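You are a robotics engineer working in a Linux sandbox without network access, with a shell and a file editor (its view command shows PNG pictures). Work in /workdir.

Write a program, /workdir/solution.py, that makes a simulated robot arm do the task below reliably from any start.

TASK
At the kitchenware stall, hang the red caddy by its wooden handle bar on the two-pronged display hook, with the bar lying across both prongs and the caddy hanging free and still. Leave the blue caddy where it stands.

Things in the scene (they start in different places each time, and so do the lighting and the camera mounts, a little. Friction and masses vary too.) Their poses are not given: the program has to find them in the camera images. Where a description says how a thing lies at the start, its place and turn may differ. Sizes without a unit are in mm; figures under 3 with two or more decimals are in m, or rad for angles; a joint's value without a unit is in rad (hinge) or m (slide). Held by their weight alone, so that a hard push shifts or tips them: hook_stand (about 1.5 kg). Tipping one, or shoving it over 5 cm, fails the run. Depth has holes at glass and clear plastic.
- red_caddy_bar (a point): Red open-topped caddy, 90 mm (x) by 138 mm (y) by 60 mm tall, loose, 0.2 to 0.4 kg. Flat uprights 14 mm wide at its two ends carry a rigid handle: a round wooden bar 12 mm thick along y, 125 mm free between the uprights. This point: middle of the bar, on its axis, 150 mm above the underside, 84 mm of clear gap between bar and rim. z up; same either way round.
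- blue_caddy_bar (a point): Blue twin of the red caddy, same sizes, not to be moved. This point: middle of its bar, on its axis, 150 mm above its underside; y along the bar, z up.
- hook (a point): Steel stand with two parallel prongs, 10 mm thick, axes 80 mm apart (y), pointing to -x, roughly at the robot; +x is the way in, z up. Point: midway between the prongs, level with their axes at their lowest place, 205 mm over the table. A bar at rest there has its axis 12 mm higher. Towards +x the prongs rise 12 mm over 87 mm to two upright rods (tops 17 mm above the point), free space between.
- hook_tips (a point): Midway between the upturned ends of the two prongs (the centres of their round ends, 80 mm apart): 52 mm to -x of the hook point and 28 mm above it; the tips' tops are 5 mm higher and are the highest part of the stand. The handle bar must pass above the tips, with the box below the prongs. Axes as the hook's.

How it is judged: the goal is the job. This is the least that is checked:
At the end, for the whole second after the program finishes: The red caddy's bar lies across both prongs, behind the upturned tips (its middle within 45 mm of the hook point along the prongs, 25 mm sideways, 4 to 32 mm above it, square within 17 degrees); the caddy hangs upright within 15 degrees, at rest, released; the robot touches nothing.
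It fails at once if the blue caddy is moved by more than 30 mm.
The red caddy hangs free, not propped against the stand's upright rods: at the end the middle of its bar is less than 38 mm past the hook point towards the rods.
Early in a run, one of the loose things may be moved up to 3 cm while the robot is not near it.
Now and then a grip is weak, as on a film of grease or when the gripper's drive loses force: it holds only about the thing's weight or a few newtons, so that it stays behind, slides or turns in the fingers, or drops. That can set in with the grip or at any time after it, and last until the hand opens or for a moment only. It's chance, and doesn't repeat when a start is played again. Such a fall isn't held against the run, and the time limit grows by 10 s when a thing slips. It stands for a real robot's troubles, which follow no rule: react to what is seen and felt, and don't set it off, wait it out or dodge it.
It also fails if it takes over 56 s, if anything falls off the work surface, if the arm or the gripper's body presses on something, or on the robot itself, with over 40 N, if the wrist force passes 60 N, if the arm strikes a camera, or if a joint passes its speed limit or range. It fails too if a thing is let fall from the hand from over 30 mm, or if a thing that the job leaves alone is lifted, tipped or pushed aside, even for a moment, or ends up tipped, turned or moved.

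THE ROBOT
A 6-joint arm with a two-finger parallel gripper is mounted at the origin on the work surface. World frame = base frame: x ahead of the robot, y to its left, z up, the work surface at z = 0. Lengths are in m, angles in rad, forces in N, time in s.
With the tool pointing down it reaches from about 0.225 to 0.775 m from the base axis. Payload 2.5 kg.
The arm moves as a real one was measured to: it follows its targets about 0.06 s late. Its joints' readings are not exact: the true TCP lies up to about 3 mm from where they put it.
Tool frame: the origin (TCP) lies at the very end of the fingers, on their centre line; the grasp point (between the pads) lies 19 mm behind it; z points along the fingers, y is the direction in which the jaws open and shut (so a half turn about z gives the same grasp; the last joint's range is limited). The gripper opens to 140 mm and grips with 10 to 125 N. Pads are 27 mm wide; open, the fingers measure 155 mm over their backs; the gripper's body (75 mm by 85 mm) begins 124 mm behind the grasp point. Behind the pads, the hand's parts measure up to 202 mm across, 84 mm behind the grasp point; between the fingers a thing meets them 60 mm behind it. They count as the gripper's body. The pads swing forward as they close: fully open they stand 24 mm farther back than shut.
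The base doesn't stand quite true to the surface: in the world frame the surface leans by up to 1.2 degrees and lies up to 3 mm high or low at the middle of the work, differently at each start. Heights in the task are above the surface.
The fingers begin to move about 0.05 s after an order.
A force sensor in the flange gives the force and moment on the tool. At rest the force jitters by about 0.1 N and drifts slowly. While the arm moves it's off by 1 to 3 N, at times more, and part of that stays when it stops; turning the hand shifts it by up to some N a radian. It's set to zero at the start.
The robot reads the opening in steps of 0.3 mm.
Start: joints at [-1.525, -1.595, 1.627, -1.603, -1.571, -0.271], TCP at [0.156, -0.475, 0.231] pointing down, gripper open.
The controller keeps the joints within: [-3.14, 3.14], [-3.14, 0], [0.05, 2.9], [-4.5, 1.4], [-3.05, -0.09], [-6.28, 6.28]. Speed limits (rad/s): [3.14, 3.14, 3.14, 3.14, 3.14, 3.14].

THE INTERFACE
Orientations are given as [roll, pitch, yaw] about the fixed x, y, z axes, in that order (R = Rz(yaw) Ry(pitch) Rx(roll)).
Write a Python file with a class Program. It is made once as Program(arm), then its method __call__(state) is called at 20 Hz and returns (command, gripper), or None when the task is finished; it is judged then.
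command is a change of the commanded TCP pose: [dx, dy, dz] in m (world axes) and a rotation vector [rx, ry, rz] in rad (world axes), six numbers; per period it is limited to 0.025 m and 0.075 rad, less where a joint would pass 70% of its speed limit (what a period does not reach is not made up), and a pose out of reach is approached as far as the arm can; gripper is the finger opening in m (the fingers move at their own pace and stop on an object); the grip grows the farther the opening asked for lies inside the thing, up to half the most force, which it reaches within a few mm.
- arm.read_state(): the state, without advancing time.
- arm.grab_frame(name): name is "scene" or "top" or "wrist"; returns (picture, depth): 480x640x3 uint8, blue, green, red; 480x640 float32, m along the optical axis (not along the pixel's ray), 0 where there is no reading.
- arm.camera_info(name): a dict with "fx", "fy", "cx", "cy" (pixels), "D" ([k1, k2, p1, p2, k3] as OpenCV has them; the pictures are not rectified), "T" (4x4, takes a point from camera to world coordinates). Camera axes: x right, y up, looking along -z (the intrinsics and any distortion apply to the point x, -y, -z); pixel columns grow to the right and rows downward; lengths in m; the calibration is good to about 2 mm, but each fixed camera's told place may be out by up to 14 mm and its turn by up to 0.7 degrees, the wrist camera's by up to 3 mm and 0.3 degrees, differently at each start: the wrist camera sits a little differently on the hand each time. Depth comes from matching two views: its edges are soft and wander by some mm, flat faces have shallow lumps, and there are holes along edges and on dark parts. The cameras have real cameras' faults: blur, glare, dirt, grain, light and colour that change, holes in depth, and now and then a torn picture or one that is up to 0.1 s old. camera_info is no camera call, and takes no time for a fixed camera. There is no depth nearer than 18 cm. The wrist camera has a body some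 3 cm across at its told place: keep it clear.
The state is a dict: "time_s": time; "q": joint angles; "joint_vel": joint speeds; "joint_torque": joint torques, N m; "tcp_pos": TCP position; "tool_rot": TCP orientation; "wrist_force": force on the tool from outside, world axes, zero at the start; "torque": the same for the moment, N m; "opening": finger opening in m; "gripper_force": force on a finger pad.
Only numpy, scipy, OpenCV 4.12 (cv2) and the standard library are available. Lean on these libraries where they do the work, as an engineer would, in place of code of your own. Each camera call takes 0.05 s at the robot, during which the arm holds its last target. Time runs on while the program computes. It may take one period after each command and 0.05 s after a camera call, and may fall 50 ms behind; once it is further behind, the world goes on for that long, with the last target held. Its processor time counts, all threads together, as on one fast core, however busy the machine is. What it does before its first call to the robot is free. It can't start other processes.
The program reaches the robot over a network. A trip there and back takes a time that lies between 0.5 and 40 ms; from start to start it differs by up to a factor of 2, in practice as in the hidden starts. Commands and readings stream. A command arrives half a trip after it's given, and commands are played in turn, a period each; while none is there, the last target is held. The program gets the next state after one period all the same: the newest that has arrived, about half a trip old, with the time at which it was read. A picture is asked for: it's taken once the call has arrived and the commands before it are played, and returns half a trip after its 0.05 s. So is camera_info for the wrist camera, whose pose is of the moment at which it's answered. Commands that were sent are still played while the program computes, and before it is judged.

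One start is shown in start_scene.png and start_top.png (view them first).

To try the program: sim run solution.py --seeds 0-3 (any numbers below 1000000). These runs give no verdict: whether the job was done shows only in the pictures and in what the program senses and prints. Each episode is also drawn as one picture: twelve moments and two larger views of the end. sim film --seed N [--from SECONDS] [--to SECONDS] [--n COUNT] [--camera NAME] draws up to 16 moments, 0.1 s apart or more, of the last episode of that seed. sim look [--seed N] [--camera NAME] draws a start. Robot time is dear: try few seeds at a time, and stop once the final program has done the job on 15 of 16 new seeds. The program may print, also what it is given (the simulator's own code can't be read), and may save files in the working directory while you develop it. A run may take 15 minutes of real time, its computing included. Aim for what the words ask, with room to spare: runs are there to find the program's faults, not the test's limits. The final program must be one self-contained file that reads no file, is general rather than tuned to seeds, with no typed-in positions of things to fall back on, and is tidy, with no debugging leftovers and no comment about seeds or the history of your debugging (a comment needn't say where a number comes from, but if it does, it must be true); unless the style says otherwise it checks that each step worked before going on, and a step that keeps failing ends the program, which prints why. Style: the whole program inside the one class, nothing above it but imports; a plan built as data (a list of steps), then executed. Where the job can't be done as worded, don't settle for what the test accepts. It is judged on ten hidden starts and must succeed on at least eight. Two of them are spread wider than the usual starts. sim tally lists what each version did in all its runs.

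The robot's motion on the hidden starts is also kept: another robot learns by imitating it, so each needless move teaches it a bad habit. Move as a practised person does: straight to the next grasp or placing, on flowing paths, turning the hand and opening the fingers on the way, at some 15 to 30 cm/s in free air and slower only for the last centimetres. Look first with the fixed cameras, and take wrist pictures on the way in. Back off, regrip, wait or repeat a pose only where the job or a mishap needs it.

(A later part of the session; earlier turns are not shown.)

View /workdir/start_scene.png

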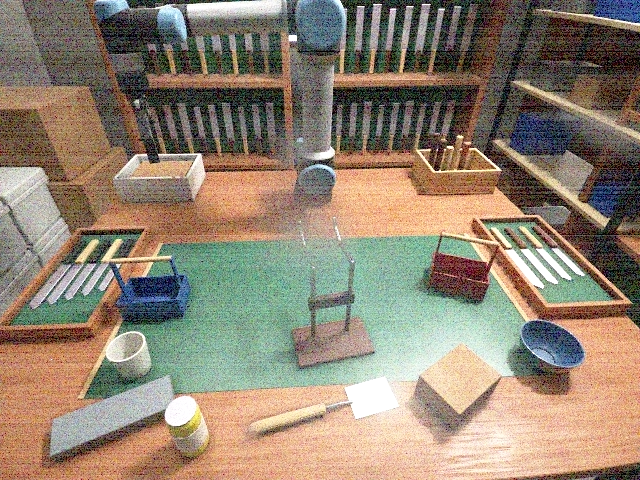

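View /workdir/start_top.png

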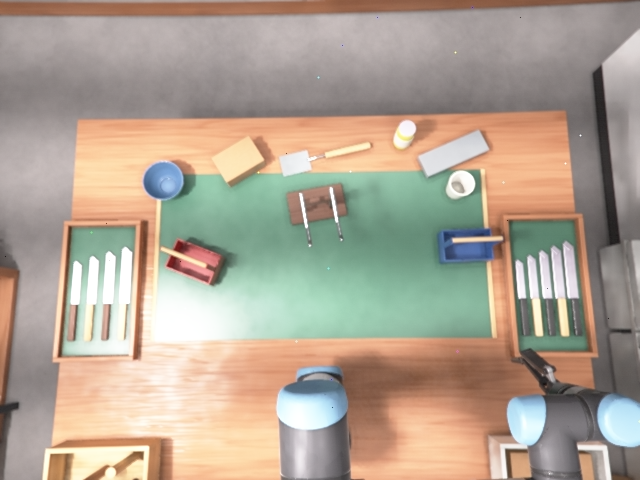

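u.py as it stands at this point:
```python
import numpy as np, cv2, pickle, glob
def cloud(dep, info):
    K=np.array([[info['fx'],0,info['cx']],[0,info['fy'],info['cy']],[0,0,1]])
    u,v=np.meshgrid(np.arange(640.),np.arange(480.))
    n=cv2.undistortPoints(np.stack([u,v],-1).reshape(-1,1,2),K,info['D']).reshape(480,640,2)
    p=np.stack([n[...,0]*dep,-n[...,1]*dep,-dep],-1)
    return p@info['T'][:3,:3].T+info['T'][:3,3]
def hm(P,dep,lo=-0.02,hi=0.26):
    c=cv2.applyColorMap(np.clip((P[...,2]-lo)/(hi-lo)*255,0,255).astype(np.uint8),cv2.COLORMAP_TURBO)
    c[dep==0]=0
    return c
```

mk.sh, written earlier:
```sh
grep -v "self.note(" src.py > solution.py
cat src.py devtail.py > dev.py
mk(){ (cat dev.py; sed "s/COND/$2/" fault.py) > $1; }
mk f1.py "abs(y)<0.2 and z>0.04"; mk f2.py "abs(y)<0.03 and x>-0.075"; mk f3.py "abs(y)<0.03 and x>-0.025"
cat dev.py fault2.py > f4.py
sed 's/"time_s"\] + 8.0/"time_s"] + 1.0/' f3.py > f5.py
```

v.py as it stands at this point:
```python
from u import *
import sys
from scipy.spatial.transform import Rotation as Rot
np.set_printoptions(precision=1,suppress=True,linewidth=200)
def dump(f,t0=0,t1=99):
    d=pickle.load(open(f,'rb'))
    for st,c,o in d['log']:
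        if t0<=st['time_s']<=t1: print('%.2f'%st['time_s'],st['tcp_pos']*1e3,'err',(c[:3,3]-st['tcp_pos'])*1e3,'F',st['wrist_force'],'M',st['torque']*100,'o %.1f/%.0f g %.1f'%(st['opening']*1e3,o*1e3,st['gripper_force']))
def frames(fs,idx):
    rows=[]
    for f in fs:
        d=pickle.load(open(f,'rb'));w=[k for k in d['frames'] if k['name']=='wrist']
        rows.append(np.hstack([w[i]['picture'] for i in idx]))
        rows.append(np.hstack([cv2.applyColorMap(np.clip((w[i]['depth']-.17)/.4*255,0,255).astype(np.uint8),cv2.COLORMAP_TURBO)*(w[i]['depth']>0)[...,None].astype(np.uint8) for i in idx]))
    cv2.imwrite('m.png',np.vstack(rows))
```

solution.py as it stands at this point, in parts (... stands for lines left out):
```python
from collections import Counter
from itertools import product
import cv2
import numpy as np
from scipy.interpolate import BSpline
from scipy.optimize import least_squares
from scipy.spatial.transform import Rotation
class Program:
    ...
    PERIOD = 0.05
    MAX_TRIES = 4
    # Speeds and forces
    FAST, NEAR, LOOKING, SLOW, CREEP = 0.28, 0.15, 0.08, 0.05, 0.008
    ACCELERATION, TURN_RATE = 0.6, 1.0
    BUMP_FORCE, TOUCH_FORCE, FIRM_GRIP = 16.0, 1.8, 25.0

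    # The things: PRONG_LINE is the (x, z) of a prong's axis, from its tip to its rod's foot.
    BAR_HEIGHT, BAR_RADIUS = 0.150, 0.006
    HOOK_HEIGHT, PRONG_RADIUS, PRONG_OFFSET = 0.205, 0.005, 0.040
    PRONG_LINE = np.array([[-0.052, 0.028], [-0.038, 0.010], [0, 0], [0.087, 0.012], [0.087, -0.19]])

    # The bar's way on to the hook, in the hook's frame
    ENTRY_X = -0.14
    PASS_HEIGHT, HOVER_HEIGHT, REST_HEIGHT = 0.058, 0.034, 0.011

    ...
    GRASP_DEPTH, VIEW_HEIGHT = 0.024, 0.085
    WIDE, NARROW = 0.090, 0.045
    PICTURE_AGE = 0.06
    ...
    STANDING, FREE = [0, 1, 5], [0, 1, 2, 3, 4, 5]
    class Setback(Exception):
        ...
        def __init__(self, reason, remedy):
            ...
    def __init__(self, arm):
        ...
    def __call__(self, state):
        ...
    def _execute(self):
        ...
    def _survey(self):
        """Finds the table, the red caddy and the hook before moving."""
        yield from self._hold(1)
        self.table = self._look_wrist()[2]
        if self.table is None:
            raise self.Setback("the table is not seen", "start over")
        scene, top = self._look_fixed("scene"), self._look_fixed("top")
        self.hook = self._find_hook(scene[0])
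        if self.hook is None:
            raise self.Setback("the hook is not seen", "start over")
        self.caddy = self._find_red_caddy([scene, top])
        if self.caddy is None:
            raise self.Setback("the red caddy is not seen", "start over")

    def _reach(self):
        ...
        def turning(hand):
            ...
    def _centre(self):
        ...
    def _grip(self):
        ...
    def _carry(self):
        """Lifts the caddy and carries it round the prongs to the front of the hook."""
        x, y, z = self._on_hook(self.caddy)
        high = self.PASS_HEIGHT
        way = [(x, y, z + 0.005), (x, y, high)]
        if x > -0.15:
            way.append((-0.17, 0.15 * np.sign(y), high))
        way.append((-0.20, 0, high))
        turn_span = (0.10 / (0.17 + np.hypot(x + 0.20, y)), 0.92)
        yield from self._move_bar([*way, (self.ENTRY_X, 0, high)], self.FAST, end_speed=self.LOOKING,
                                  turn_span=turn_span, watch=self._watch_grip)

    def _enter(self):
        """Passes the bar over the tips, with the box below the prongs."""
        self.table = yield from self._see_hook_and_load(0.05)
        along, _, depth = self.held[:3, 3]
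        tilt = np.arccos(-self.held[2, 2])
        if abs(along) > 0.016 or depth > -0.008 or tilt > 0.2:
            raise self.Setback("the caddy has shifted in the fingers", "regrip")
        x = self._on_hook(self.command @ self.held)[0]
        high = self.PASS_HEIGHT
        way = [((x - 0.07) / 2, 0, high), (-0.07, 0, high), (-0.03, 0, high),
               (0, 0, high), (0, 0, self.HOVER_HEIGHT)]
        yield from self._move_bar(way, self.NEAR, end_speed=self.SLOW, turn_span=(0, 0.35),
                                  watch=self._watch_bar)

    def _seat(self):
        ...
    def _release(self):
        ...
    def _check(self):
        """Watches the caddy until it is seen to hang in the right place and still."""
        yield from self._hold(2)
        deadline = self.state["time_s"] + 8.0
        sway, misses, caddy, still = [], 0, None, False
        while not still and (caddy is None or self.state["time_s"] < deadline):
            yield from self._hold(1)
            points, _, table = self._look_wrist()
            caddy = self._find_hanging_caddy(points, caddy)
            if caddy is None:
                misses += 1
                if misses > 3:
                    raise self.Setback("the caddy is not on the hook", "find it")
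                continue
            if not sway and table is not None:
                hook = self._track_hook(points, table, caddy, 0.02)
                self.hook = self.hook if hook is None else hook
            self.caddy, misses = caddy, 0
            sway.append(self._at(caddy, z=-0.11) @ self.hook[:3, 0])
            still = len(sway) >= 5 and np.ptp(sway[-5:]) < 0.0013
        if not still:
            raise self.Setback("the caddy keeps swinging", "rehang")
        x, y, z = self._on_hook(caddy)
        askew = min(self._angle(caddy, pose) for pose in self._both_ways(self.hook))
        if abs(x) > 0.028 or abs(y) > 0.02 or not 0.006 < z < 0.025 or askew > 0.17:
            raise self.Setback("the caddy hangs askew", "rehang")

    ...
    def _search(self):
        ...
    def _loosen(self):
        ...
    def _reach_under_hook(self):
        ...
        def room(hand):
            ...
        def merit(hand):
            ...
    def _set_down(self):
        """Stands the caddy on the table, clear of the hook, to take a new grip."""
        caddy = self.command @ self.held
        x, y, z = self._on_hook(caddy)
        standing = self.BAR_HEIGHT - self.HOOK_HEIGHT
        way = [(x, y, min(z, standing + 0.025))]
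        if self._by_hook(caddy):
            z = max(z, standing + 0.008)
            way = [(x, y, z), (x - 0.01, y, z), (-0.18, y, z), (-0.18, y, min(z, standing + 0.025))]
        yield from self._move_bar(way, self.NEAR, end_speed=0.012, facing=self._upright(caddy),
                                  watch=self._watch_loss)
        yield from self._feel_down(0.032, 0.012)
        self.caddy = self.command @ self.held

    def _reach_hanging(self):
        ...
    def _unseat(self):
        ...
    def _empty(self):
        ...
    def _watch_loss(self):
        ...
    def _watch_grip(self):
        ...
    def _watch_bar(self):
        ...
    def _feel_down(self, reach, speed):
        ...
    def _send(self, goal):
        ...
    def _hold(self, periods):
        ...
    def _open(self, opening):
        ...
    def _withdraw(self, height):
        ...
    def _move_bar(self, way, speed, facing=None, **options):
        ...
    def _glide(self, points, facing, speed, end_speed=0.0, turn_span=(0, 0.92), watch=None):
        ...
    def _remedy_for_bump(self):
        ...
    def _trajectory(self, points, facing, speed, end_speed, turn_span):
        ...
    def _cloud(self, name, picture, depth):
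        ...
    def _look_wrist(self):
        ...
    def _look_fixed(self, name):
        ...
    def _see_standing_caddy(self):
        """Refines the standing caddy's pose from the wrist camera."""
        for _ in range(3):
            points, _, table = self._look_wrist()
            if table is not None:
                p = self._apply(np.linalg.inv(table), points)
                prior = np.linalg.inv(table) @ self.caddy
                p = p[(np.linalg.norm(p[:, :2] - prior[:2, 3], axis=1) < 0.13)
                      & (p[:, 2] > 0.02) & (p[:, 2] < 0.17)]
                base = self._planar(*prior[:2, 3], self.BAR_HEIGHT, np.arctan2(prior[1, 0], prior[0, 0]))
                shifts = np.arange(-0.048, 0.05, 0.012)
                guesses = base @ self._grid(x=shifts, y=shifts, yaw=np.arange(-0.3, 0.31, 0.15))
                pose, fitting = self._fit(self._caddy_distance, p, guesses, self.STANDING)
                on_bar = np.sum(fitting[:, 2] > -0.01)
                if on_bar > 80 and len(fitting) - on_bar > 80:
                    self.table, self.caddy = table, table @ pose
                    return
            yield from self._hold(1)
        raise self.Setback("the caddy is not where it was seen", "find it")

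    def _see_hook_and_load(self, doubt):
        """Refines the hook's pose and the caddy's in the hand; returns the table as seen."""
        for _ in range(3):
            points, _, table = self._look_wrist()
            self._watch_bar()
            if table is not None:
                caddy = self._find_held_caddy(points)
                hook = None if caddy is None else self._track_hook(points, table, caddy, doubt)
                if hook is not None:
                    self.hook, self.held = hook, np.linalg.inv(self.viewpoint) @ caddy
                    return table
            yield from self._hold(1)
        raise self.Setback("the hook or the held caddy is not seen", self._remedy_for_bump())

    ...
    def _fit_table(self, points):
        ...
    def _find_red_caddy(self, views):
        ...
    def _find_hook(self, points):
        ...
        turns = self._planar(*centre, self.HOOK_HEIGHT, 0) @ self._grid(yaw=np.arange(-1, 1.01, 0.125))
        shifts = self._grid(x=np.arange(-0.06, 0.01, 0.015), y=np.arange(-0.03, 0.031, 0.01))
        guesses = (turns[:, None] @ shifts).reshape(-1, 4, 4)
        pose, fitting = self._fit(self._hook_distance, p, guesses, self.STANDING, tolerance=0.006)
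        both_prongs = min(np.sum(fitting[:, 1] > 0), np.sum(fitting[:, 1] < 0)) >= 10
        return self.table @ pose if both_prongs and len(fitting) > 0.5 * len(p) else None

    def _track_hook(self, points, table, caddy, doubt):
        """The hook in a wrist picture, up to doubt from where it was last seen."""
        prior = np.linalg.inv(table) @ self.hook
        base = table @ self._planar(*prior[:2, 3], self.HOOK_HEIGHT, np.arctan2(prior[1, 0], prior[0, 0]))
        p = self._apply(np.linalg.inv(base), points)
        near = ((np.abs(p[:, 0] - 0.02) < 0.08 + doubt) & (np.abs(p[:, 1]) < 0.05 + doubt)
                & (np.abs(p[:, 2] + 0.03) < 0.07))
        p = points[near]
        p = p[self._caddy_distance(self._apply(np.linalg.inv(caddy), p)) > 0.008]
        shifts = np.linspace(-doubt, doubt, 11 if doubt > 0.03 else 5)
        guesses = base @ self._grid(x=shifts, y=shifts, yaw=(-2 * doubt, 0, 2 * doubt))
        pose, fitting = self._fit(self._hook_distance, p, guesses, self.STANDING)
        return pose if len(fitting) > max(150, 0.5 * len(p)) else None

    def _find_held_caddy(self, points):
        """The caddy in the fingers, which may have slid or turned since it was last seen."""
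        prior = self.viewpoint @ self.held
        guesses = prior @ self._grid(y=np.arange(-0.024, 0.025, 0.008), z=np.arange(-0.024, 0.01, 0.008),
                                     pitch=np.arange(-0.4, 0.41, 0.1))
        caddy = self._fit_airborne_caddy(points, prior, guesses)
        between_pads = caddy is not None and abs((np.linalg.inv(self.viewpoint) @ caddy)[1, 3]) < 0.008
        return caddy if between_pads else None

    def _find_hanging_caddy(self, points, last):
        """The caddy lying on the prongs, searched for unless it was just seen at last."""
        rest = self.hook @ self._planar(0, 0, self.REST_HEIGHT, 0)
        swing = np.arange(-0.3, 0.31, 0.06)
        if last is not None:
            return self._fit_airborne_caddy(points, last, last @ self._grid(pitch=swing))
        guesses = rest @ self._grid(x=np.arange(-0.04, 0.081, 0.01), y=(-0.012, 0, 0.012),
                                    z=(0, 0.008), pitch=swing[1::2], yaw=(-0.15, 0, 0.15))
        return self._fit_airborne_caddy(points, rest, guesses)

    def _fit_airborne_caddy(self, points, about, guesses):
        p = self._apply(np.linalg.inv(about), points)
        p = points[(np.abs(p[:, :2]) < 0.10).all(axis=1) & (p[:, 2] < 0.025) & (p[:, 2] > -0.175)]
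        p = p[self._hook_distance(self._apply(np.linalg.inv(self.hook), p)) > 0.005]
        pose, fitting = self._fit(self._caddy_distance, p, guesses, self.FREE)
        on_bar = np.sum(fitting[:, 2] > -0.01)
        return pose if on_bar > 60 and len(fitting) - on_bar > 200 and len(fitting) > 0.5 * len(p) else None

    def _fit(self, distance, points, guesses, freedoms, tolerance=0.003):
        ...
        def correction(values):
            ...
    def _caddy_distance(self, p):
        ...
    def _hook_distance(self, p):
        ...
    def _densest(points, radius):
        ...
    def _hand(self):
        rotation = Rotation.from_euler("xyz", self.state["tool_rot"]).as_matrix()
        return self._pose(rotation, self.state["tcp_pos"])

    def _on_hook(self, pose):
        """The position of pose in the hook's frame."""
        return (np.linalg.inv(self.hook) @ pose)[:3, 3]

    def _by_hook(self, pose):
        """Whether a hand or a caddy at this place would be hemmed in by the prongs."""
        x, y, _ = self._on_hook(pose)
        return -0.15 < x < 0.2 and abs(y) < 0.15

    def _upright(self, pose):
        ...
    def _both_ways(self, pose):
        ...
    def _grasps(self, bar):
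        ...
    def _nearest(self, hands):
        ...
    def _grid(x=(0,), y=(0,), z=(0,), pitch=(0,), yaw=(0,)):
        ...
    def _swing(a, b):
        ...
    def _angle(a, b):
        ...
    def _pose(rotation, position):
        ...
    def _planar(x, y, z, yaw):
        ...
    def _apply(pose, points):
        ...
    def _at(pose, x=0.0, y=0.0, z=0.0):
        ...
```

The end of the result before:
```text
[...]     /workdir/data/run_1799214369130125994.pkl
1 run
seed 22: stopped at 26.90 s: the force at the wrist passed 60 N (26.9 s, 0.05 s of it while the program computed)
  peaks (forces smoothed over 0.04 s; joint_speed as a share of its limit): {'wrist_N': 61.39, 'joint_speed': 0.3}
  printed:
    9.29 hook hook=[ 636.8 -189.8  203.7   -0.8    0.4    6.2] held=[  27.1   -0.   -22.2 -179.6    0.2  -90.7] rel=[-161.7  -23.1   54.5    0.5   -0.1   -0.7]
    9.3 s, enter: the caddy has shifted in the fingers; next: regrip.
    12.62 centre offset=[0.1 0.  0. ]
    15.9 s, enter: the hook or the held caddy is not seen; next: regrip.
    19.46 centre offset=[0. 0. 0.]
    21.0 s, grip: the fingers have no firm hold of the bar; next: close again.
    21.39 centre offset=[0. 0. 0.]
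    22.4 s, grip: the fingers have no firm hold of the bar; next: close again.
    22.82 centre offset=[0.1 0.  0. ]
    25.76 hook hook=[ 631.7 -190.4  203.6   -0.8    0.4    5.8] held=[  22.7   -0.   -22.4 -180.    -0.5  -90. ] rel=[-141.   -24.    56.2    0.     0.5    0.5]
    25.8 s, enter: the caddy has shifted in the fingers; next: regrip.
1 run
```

```bash
cd /workdir; ls -t pics | head -3; cp pics/$(ls -t pics | head -1) m2.png; sim film --seed 22 --from 3.5 --to 14 --n 16 --camera wrist
```

View /workdir/m2.png

View /workdir/pics/part_22_0.png

```text
film_27_22.png
film_26_21.png
film_25_20.png
picture: /workdir/pics/part_1_22.png
```

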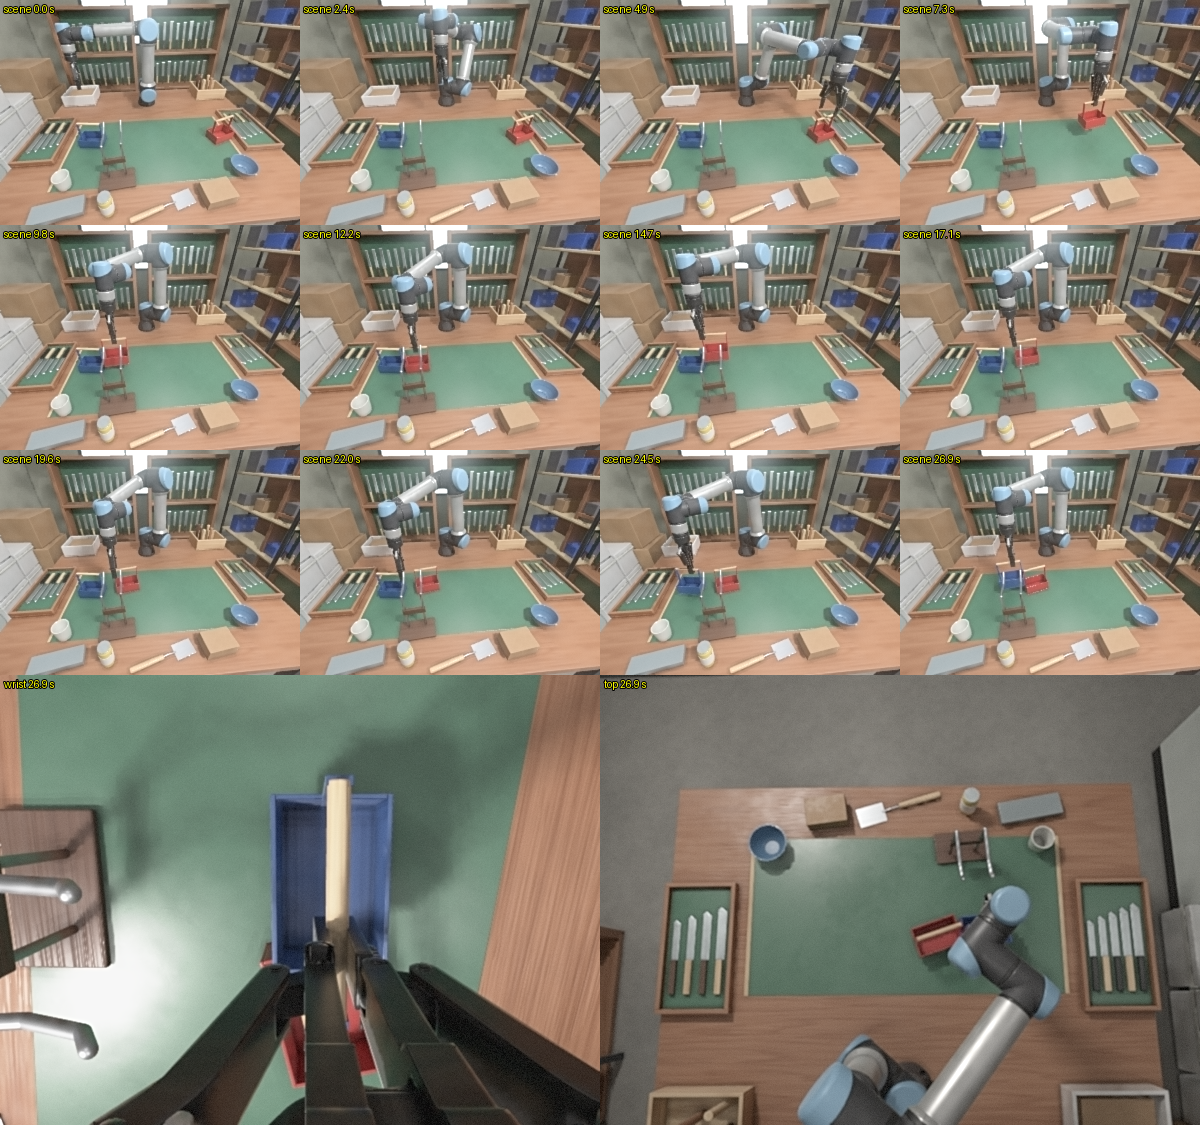

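```text
The path /workdir/pics/part_22_0.png does not exist. Please provide a valid path.
```

View /workdir/pics/part_1_22.png

```bash
cd /workdir; for s in 22 23 24 25 26 27 28 29 30 31 32 33; do sim look --seed $s --camera top >/dev/null; done; python3 -c "
import cv2,numpy as np
im=[cv2.imread(f'pics/look_{i}.png')[90:380,90:560] for i in range(22,34)]
cv2.imwrite('m.png',np.vstack([np.hstack(im[i:i+4]) for i in (0,4,8)]))"
```

View /workdir/m.png

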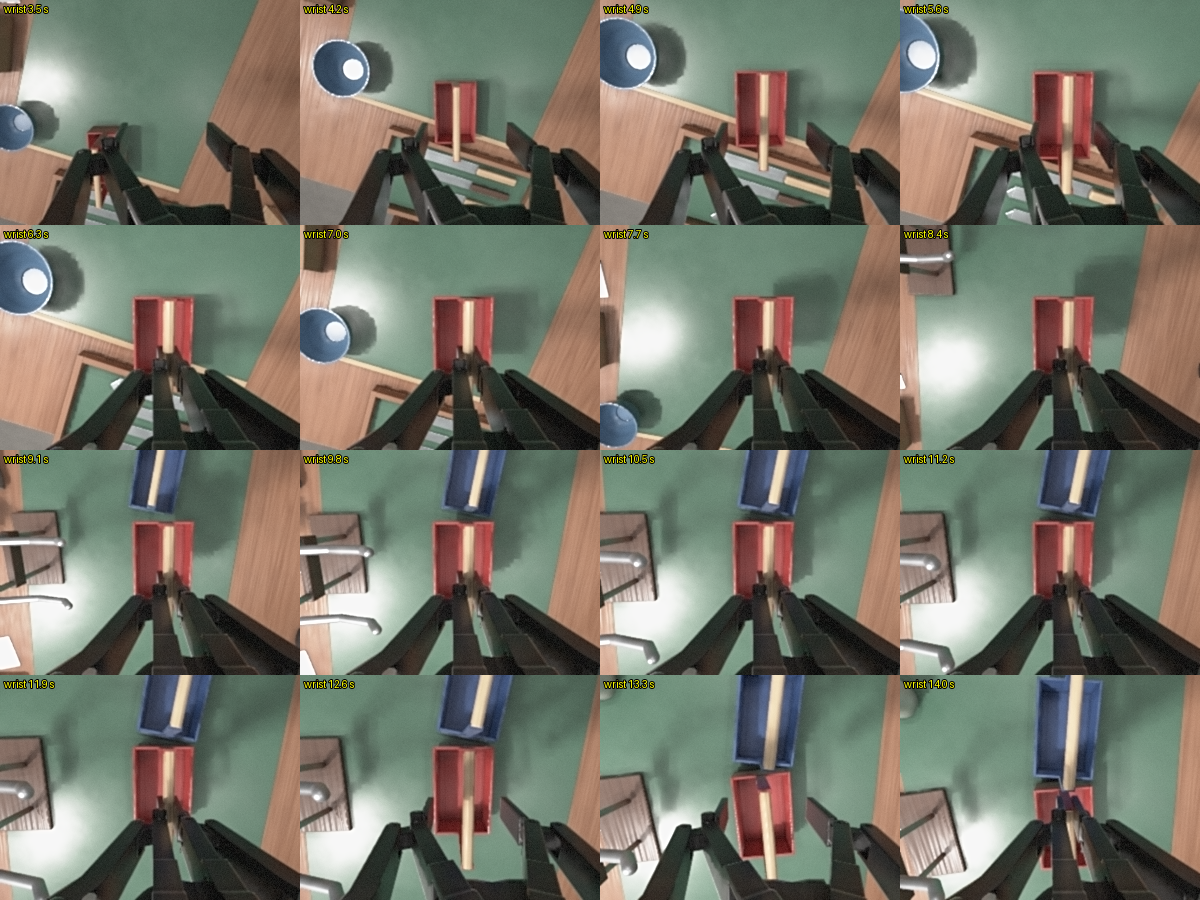

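```text
[ WARN:0@0.008] global loadsave.cpp:275 findDecoder imread_('pics/look_22.png'): can't open/read file: check file path/integrity
Traceback (most recent call last):
  File "<string>", line 3, in <module>
    im=[cv2.imread(f'pics/look_{i}.png')[90:380,90:560] for i in range(22,34)]
        ~~~~~~~~~~~~~~~~~~~~~~~~~~~~~~~~^^^^^^^^^^^^^^^
TypeError: 'NoneType' object is not subscriptable
```

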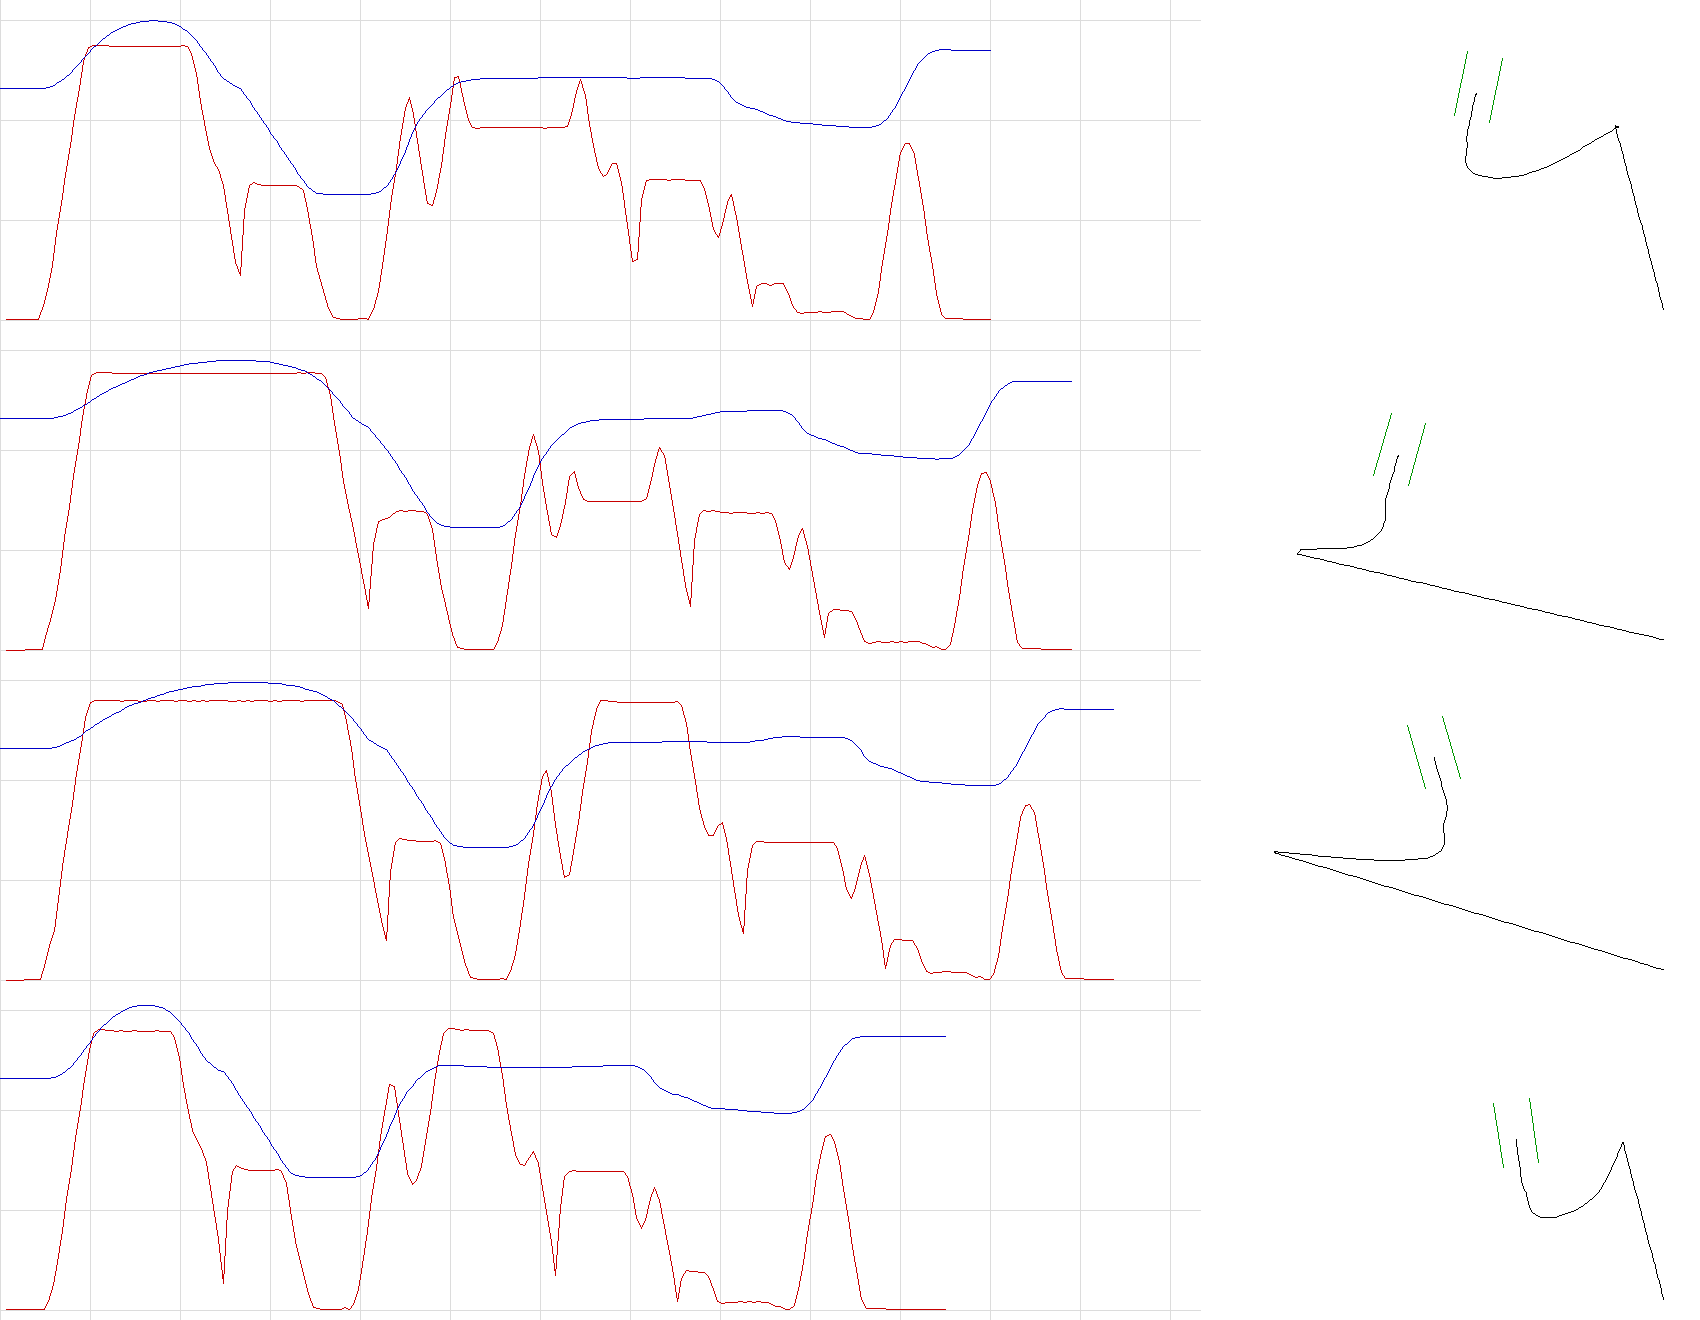

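```bash
cd /workdir; rm -f pics/look_*; for s in $(seq 22 51); do f=$(sim look --seed $s --camera top | sed 's/picture: //'); cp $f data/look_$s.png; done; python3 -c "
import cv2,numpy as np
im=[cv2.imread(f'data/look_{i}.png')[110:330,110:530].copy() for i in range(22,52)]
for i,m in enumerate(im): cv2.putText(m,str(22+i),(180,210),0,.7,(255,255,255),2)
cv2.imwrite('m.png',np.vstack([np.hstack(im[i:i+5]) for i in range(0,30,5)]))"
```

View /workdir/m.png

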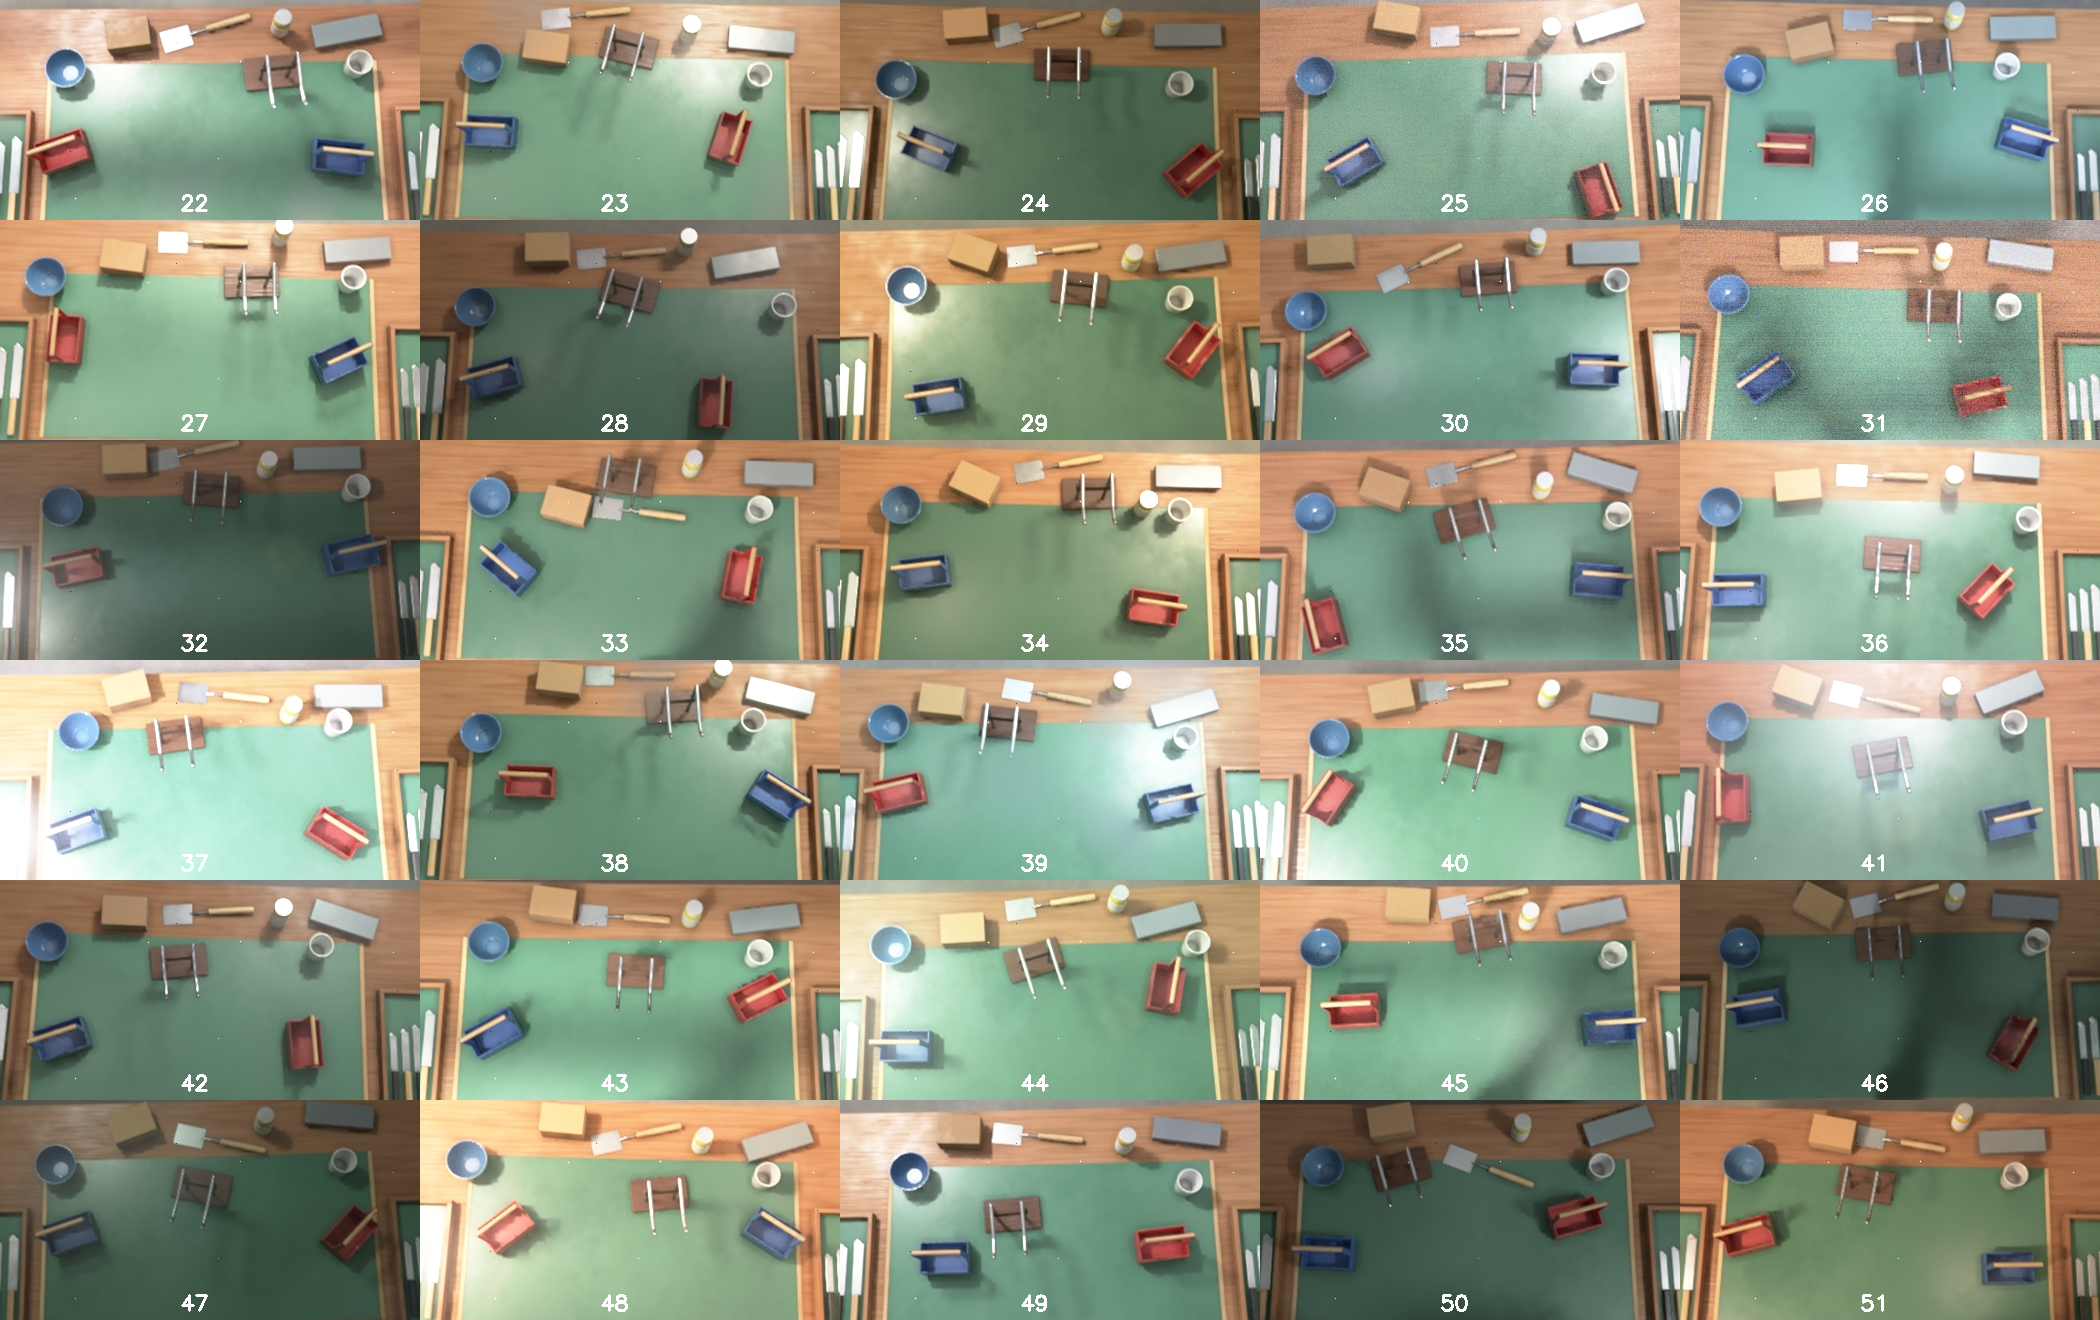

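```bash
cd /workdir; cat > e.py <<'E'
from u import *
from dev import *
from scipy import ndimage
inv=np.linalg.inv;p=Program(None)
for f in sorted(glob.glob('data/run*'))[2:]:
    try: d=pickle.load(open(f,'rb'))
    except Exception: continue
    n=[n for n in d['notes'] if n[0]=='hook'][0]
    k=[k for k in d['frames'] if k['name']=='wrist' and k['state']['time_s']==n[1]]
    if not k: continue
    k=k[0];dep=k['depth'][::2,::2].ravel();l=p._apply(inv(n[2]['held'])@d['mount'],d['rays']['wrist']*dep[:,None])
    on=(dep>0)&(p._caddy_distance(l)<.003);box=on&(l[:,2]<-.02);bar=on&(l[:,2]>-.01)&(abs(l[:,1])<.055)&(abs(l[:,1])>.025)
    b,g,r=cv2.blur(k['picture'],(3,3))[::2,::2].reshape(-1,3).T.astype(np.float32)+8
    red=(r>1.3*g)&(g-b<.25*(r-g));red2=(r>1.15*g)&(g-b<.4*(r-g))
    print(np.median(np.c_[r,g,b][box],0),'%.2f %.2f | bar %.2f %.2f'%(red[box].mean(),red2[box].mean(),red[bar].mean(),red2[bar].mean()))
d=pickle.load(open(sorted(glob.glob('data/cap*'))[0],'rb'))
for n in('top','scene'):
    (im,dep),info=d[n];P=cloud(dep,info);h=p._apply(inv(p._fit_table(P[dep>0])),P)
    L,N=ndimage.label((dep>0)&(h[...,2]>.015)&(h[...,0]>.25)&(h[...,0]<.95)&(abs(h[...,1])<.5))
    for i in range(1,N+1):
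        q=h[L==i]
        if len(q)>40: print(n,len(q),(q[:,:2].mean(0)*1e3),np.percentile(q[:,2],[90,99])*1e3)
E
python3 e.py
```

```text
[145.  47.  44.] 0.98 1.00 | bar 0.00 0.01
[139.  35.  34.] 0.98 0.99 | bar 0.00 0.03
[213.  92.  92.] 0.95 0.98 | bar 0.00 0.07
[66.  9. 12.] 0.97 0.97 | bar 0.00 0.00
[152.  12.   9.] 0.97 0.99 | bar 0.00 0.00
[65.  8.  8.] 0.93 0.95 | bar 0.01 0.04
[78.  9.  8.] 0.96 0.97 | bar 0.00 0.01
[157.  43.  38.] 0.96 0.99 | bar 0.00 0.02
[88.  8.  8.] 0.99 1.00 | bar 0.00 0.02
[122.  16.  14.] 0.98 1.00 | bar 0.00 0.00
[132.5  21.   18. ] 0.98 0.99 | bar 0.00 0.00
[170.  43.  52.] 1.00 1.00 | bar 0.00 0.08
[159.  41.  41.] 1.00 1.00 | bar 0.01 0.06
[97.  8.  8.] 0.99 1.00 | bar 0.02 0.02
[107.  15.  11.] 0.94 0.97 | bar 0.00 0.02
top 502 [ 853.2 -233.5] [107.6 112. ]
top 1664 [810.2 245.3] [61.6 65.7]
top 1519 [ 807.  -401.2] [31.1 35.2]
top 925 [760.  411.7] [47.  53.8]
top 676 [694.8  33.9] [163.9 198.8]
top 496 [ 716.2 -366.4] [58.3 66.1]
top 49 [638.1 103.8] [161.2 169.8]
top 826 [558.8 401.4] [115.6 139.3]
top 725 [ 464.7 -309.4] [ 63.6 127.9]
top 69 [ 461.4 -324. ] [142.1 144.1]
scene 1523 [650.9  41.8] [215.3 227.2]
scene 1739 [ 457.2 -312.4] [137.7 154.7]
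scene 2194 [539.6 404.5] [122.5 152.5]
scene 1884 [716.5 413.8] [53.1 56.5]
scene 1470 [ 689.7 -363.4] [69.2 72.5]
scene 4204 [807.7 239.9] [61.1 62.7]
scene 1804 [ 853.  -231.2] [110.4 111.9]
scene 4670 [ 799.7 -398.8] [29.4 31.3]
scene 104 [881.1 -37.4] [18.5 20.3]
scene 563 [ 894.1 -109.4] [19.9 21.8]
```

```bash
cd /workdir; python3 - <<'E'
s=open('src.py').read()
def rep(a,b):
    global s
    assert s.count(a)==1,a
    s=s.replace(a,b)
def cut(a,b,new):
    global s
    i=s.index(a);j=s.index(b,i);s=s[:i]+new+s[j:]
rep("from scipy.spatial.transform","from scipy.spatial import KDTree\nfrom scipy.spatial.transform")
rep('''"""Finds the table, the red caddy and the hook before moving."""''','''"""Finds the table, the hook, the red caddy and all else that stands about."""''')
rep('''            raise self.Setback("the red caddy is not seen", "start over")
''','''            raise self.Setback("the red caddy is not seen", "start over")
        self.obstacles = self._find_obstacles(top[0])
''')
rep("    HOOK_HEIGHT, PRONG_RADIUS","    CADDY_ROOM = 0.12\n    HOOK_HEIGHT, PRONG_RADIUS")
cut("        high = self.PASS_HEIGHT\n        way = [(x, y, z + 0.005)","    def _enter",'''        others = self._apply(np.linalg.inv(self.hook), self.obstacles)
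        tall = others[others[:, 2] > 0.075 - self.HOOK_HEIGHT]

        # Until the wrist has seen the hook, keep away from anything tall beside the way in.
        beside = tall[(tall[:, 0] > -0.27) & (tall[:, 0] < -0.07), 1]
        right, left = (np.min(side * beside[side * beside > 0], initial=1.0) for side in (-1, 1))
        lane = np.clip(self.CADDY_ROOM - right, 0, 0.04) - np.clip(self.CADDY_ROOM - left, 0, 0.04)

        # Carry high enough to clear whatever lies under the way round.
        corner = (-0.17, 0.15 * np.sign(y)) if x > -0.15 and abs(y) > 0.15 else ((x - 0.20) / 2, (y + lane) / 2)
        gap = KDTree(np.linspace((x, y), corner, 20)).query(tall[:, :2])[0]
        cruise = np.max(tall[gap < self.CADDY_ROOM, 2] + self.BAR_HEIGHT + 0.03, initial=self.PASS_HEIGHT)

        way = [(x, y, z + 0.005), (x, y, cruise), (*corner, cruise),
               (-0.20, lane, self.PASS_HEIGHT), (self.ENTRY_X, lane, self.PASS_HEIGHT)]
        lifted = 0.10 / (0.17 + np.hypot(x + 0.20, y))
        self.note("carry", lane=lane * 1e3, cruise=cruise * 1e3, right=right * 1e3, left=left * 1e3)
        yield from self._move_bar(way, self.FAST, end_speed=self.LOOKING, turn_span=(lifted, 0.92),
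                                  watch=self._watch_grip)

''')
cut('        """Stands the caddy on the table',"        yield from self._move_bar(way, self.NEAR, end_speed=0.012",'''        """Stands the caddy on the nearest free spot of the table, to take a new grip."""
        caddy = self.command @ self.held
        x, y, z = self._on_hook(caddy)
        standing = self.BAR_HEIGHT - self.HOOK_HEIGHT
        way = []
        if self._by_hook(caddy):
            z = max(z, standing + 0.008)
            way = [(x, y, z), (x - 0.01, y, z), (-0.17, y, z)]
            x = -0.18
        others = KDTree(self.obstacles[:, :2]) if len(self.obstacles) else None
        shifts = np.arange(-0.16, 0.17, 0.02)
        spots = [spot for spot in self.hook @ self._grid(x=x + shifts, y=y + shifts)
                 if not self._by_hook(spot, margin=0.02) and np.hypot(*spot[:2, 3]) > 0.28
                 and (others is None or others.query(spot[:2, 3])[0] > self.CADDY_ROOM)]
        x, y = min((self._on_hook(spot)[:2] for spot in spots), default=(x, y),
                   key=lambda spot: np.hypot(spot[0] - x, spot[1] - y))
        way += [(x, y, z), (x, y, min(z, standing + 0.025))]
''')
rep("others = KDTree(self.obstacles[:, :2]) if len(self.obstacles) else None","others = KDTree(self.obstacles[:, :2])")
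rep("(others is None or others.query(spot[:2, 3])[0] > self.CADDY_ROOM)","others.query(spot[:2, 3])[0] > self.CADDY_ROOM")
rep("def _by_hook(self, pose):","def _by_hook(self, pose, margin=0.0):")
rep("return -0.15 < x < 0.2 and abs(y) < 0.15","return x > -0.15 - margin and abs(y) < 0.15 + margin")
rep("    def _track_hook",'''    def _find_obstacles(self, points):
        """The points of things on the table other than the hook and the red caddy."""
        height = self._apply(np.linalg.inv(self.table), points)[:, 2]
        p = points[(height > 0.015) & (height < 0.18) & (points[:, 0] > 0.25) & (points[:, 0] < 0.95)
                   & (np.abs(points[:, 1]) < 0.62)]
        x, y, _ = self._apply(np.linalg.inv(self.hook), p).T
        p = p[((np.abs(x - 0.05) > 0.15) | (np.abs(y) > 0.09))
              & (np.linalg.norm(p[:, :2] - self.caddy[:2, 3], axis=1) > self.CADDY_ROOM)]
        return p[KDTree(p).query_ball_point(p, 0.015, return_length=True) >= 3]

    def _track_hook''')
cut("        shifts = np.linspace(-doubt","    def _find_held_caddy",'''        # Search narrowly first: one prong alone also fits a hook a prong's spacing to the side.
        best, most = None, max(150, 0.5 * len(p))
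        for reach in sorted({min(doubt, 0.03), doubt}):
            shifts = np.arange(-reach, reach + 0.001, 0.01)
            guesses = base @ self._grid(x=shifts, y=shifts, yaw=(-2 * doubt, 0, 2 * doubt))
            pose, fitting = self._fit(self._hook_distance, p, guesses, self.STANDING)
            self.note("track", n=len(p), fit=len(fitting))
            if len(fitting) > most:
                best, most = pose, 1.15 * len(fitting)
            if most >= len(p):
                break
        return best

''')
# colour in the wrist fits
rep('''            points, _, table = self._look_wrist()
            if table is not None:
                p = self''','''            points, red, table = self._look_wrist()
            if table is not None:
                p = self''')
rep("& (p[:, 2] > 0.02) & (p[:, 2] < 0.17)]","& (p[:, 2] > np.where(red, 0.02, 0.135)) & (p[:, 2] < 0.17)]")
rep('''            points, _, table = self._look_wrist()
            self._watch_bar()''','''            points, red, table = self._look_wrist()
            self._watch_bar()''')
rep("self._find_held_caddy(points)","self._find_held_caddy(points, red)")
rep("def _find_held_caddy(self, points)","def _find_held_caddy(self, points, red)")
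rep('''            points, _, table = self._look_wrist()
            caddy = self._find_hanging_caddy(points, caddy)''','''            points, red, table = self._look_wrist()
            caddy = self._find_hanging_caddy(points, red, caddy)''')
rep("def _find_hanging_caddy(self, points, last)","def _find_hanging_caddy(self, points, red, last)")
s=s.replace("_fit_airborne_caddy(points, ","_fit_airborne_caddy(points, red, ").replace("_fit_airborne_caddy(self, points, about, guesses):",'''_fit_airborne_caddy(self, points, red, about, guesses):
        """Fits all six freedoms to the red points and those level with the bar near about."""''')
rep("p = points[(np.abs(p[:, :2]) < 0.10).all(axis=1) & (p[:, 2] < 0.025) & (p[:, 2] > -0.175)]",
"p = points[(np.abs(p[:, :2]) < 0.10).all(axis=1)\n                   & (p[:, 2] < 0.025) & (p[:, 2] > np.where(red, -0.175, -0.035))]")
open('src.py','w').write(s)
E
bash mk.sh; F=" air \|hookfit\| red pose\|standing pose\|survey c\|drawn\| hang "
sim run dev.py --seeds 22 | grep -v "$F";for s in 49 33 34; do sim run dev.py --seeds $s | grep -v "$F" & done; wait
```

```text
seed 22: ran (14.66 s, 0.05 s of it while the program computed)
  peaks (forces smoothed over 0.04 s; joint_speed as a share of its limit): {'wrist_N': 4.94, 'joint_speed': 0.3}
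  printed:
    5.86 carry lane=16.224 cruise=58.0 right=103.776 left=1000.0
    9.24 track n=2030 fit=1914
    9.24 hook hook=[ 641.8 -190.   203.7   -0.8    0.4    6.2] held=[  1.3   0.4 -22.2 179.9   0.3 -90.5] rel=[-166.1   19.5   54.6    0.1   -0.2   -0.8]
    10.72 track n=1606 fit=1491
    10.72 hook hook=[ 634.3 -191.4  197.1   -0.9    0.6    5.8] held=[  0.9   0.3 -22.  179.9   0.3 -90.2] rel=[ 7.2  1.1 44.3  0.2 -0.1  0.1]
    11.62 touch z=0.0121
    12.81 track n=1217 fit=1102
    The red caddy hangs still, its bar at (1, 0, 11) mm from the hook point.
    /workdir/data/run_1799214593359698775.pkl
1 run
seed 34: ran (11.32 s, 0.12 s of it while the program computed)
  peaks (forces smoothed over 0.04 s; joint_speed as a share of its limit): {'wrist_N': 4.13, 'joint_speed': 0.32}
  printed:
    3.27 centre offset=[0. 0. 0.]
    4.08 carry lane=0.0 cruise=58.0 right=1000.0 left=432.475
    5.91 track n=2337 fit=2194
    5.91 hook hook=[ 704.5 -130.6  202.4   -0.1    0.3    2.6] held=[  0.7  -1.2 -22.7 180.    0.3  90. ] rel=[-144.8   -9.2   53.7   -0.2   -0.5 -179.8]
    7.23 track n=1805 fit=1689
    7.23 hook hook=[ 705.8 -131.6  204.1   -0.1    0.3    2.6] held=[  1.1  -1.  -22.6 179.9   0.4  89.7] rel=[  -1.8    0.8   36.3   -0.1   -0.1 -179.8]
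    8.23 touch z=0.011
    9.42 track n=1209 fit=1090
    The red caddy hangs still, its bar at (1, 1, 10) mm from the hook point.
    /workdir/data/run_1799214612630626129.pkl
1 run
seed 49: ran (11.91 s, 0.06 s of it while the program computed)
  peaks (forces smoothed over 0.04 s; joint_speed as a share of its limit): {'wrist_N': 3.93, 'joint_speed': 0.24}
  printed:
    3.84 carry lane=0.0 cruise=58.0 right=1000.0 left=1000.0
    6.62 track n=2648 fit=2472
    6.62 hook hook=[494.1 103.7 211.4   0.8  -0.4   4.7] held=[   1.7    0.7  -26.5 -179.8    0.2  -90.1] rel=[-135.4   -3.4   55.     0.4    0.2    0.9]
    7.86 track n=1735 fit=1612
    7.86 hook hook=[491.4 101.5 208.    0.7  -0.3   5.1] held=[   2.     0.7  -26.5 -179.8    0.3  -90.2] rel=[ 2.5  1.6 40.8 -0.  -0.1 -0.2]
    8.91 touch z=0.0106
    10.08 track n=1155 fit=1067
    The red caddy hangs still, its bar at (1, 0, 10) mm from the hook point.
    /workdir/data/run_1799214613373938141.pkl
1 run
seed 33: ran (12.37 s, 0.07 s of it while the program computed)
  peaks (forces smoothed over 0.04 s; joint_speed as a share of its limit): {'wrist_N': 4.16, 'joint_speed': 0.43}
  printed:
    3.98 carry lane=0.0 cruise=58.0 right=1000.0 left=230.8396
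    6.86 track n=2316 fit=2179
    6.86 hook hook=[723.7  36.1 203.8  -0.6   0.4  -8.4] held=[  0.3  -0.4 -29.6 179.7  -0.6 -89.9] rel=[-152.   -10.8   53.    -0.2    0.9    0.3]
    8.24 track n=1828 fit=1715
    8.24 hook hook=[720.   35.3 203.7  -0.7   0.5  -8.4] held=[ -0.3  -0.6 -28.9 179.2  -1.2 -89.6] rel=[ 3.4  1.9 37.1 -0.4  0.6 -0.3]
    9.29 touch z=0.0106
    10.53 track n=1147 fit=1037
    The red caddy hangs still, its bar at (1, -0, 10) mm from the hook point.
    /workdir/data/run_1799214616390391308.pkl
1 run
```

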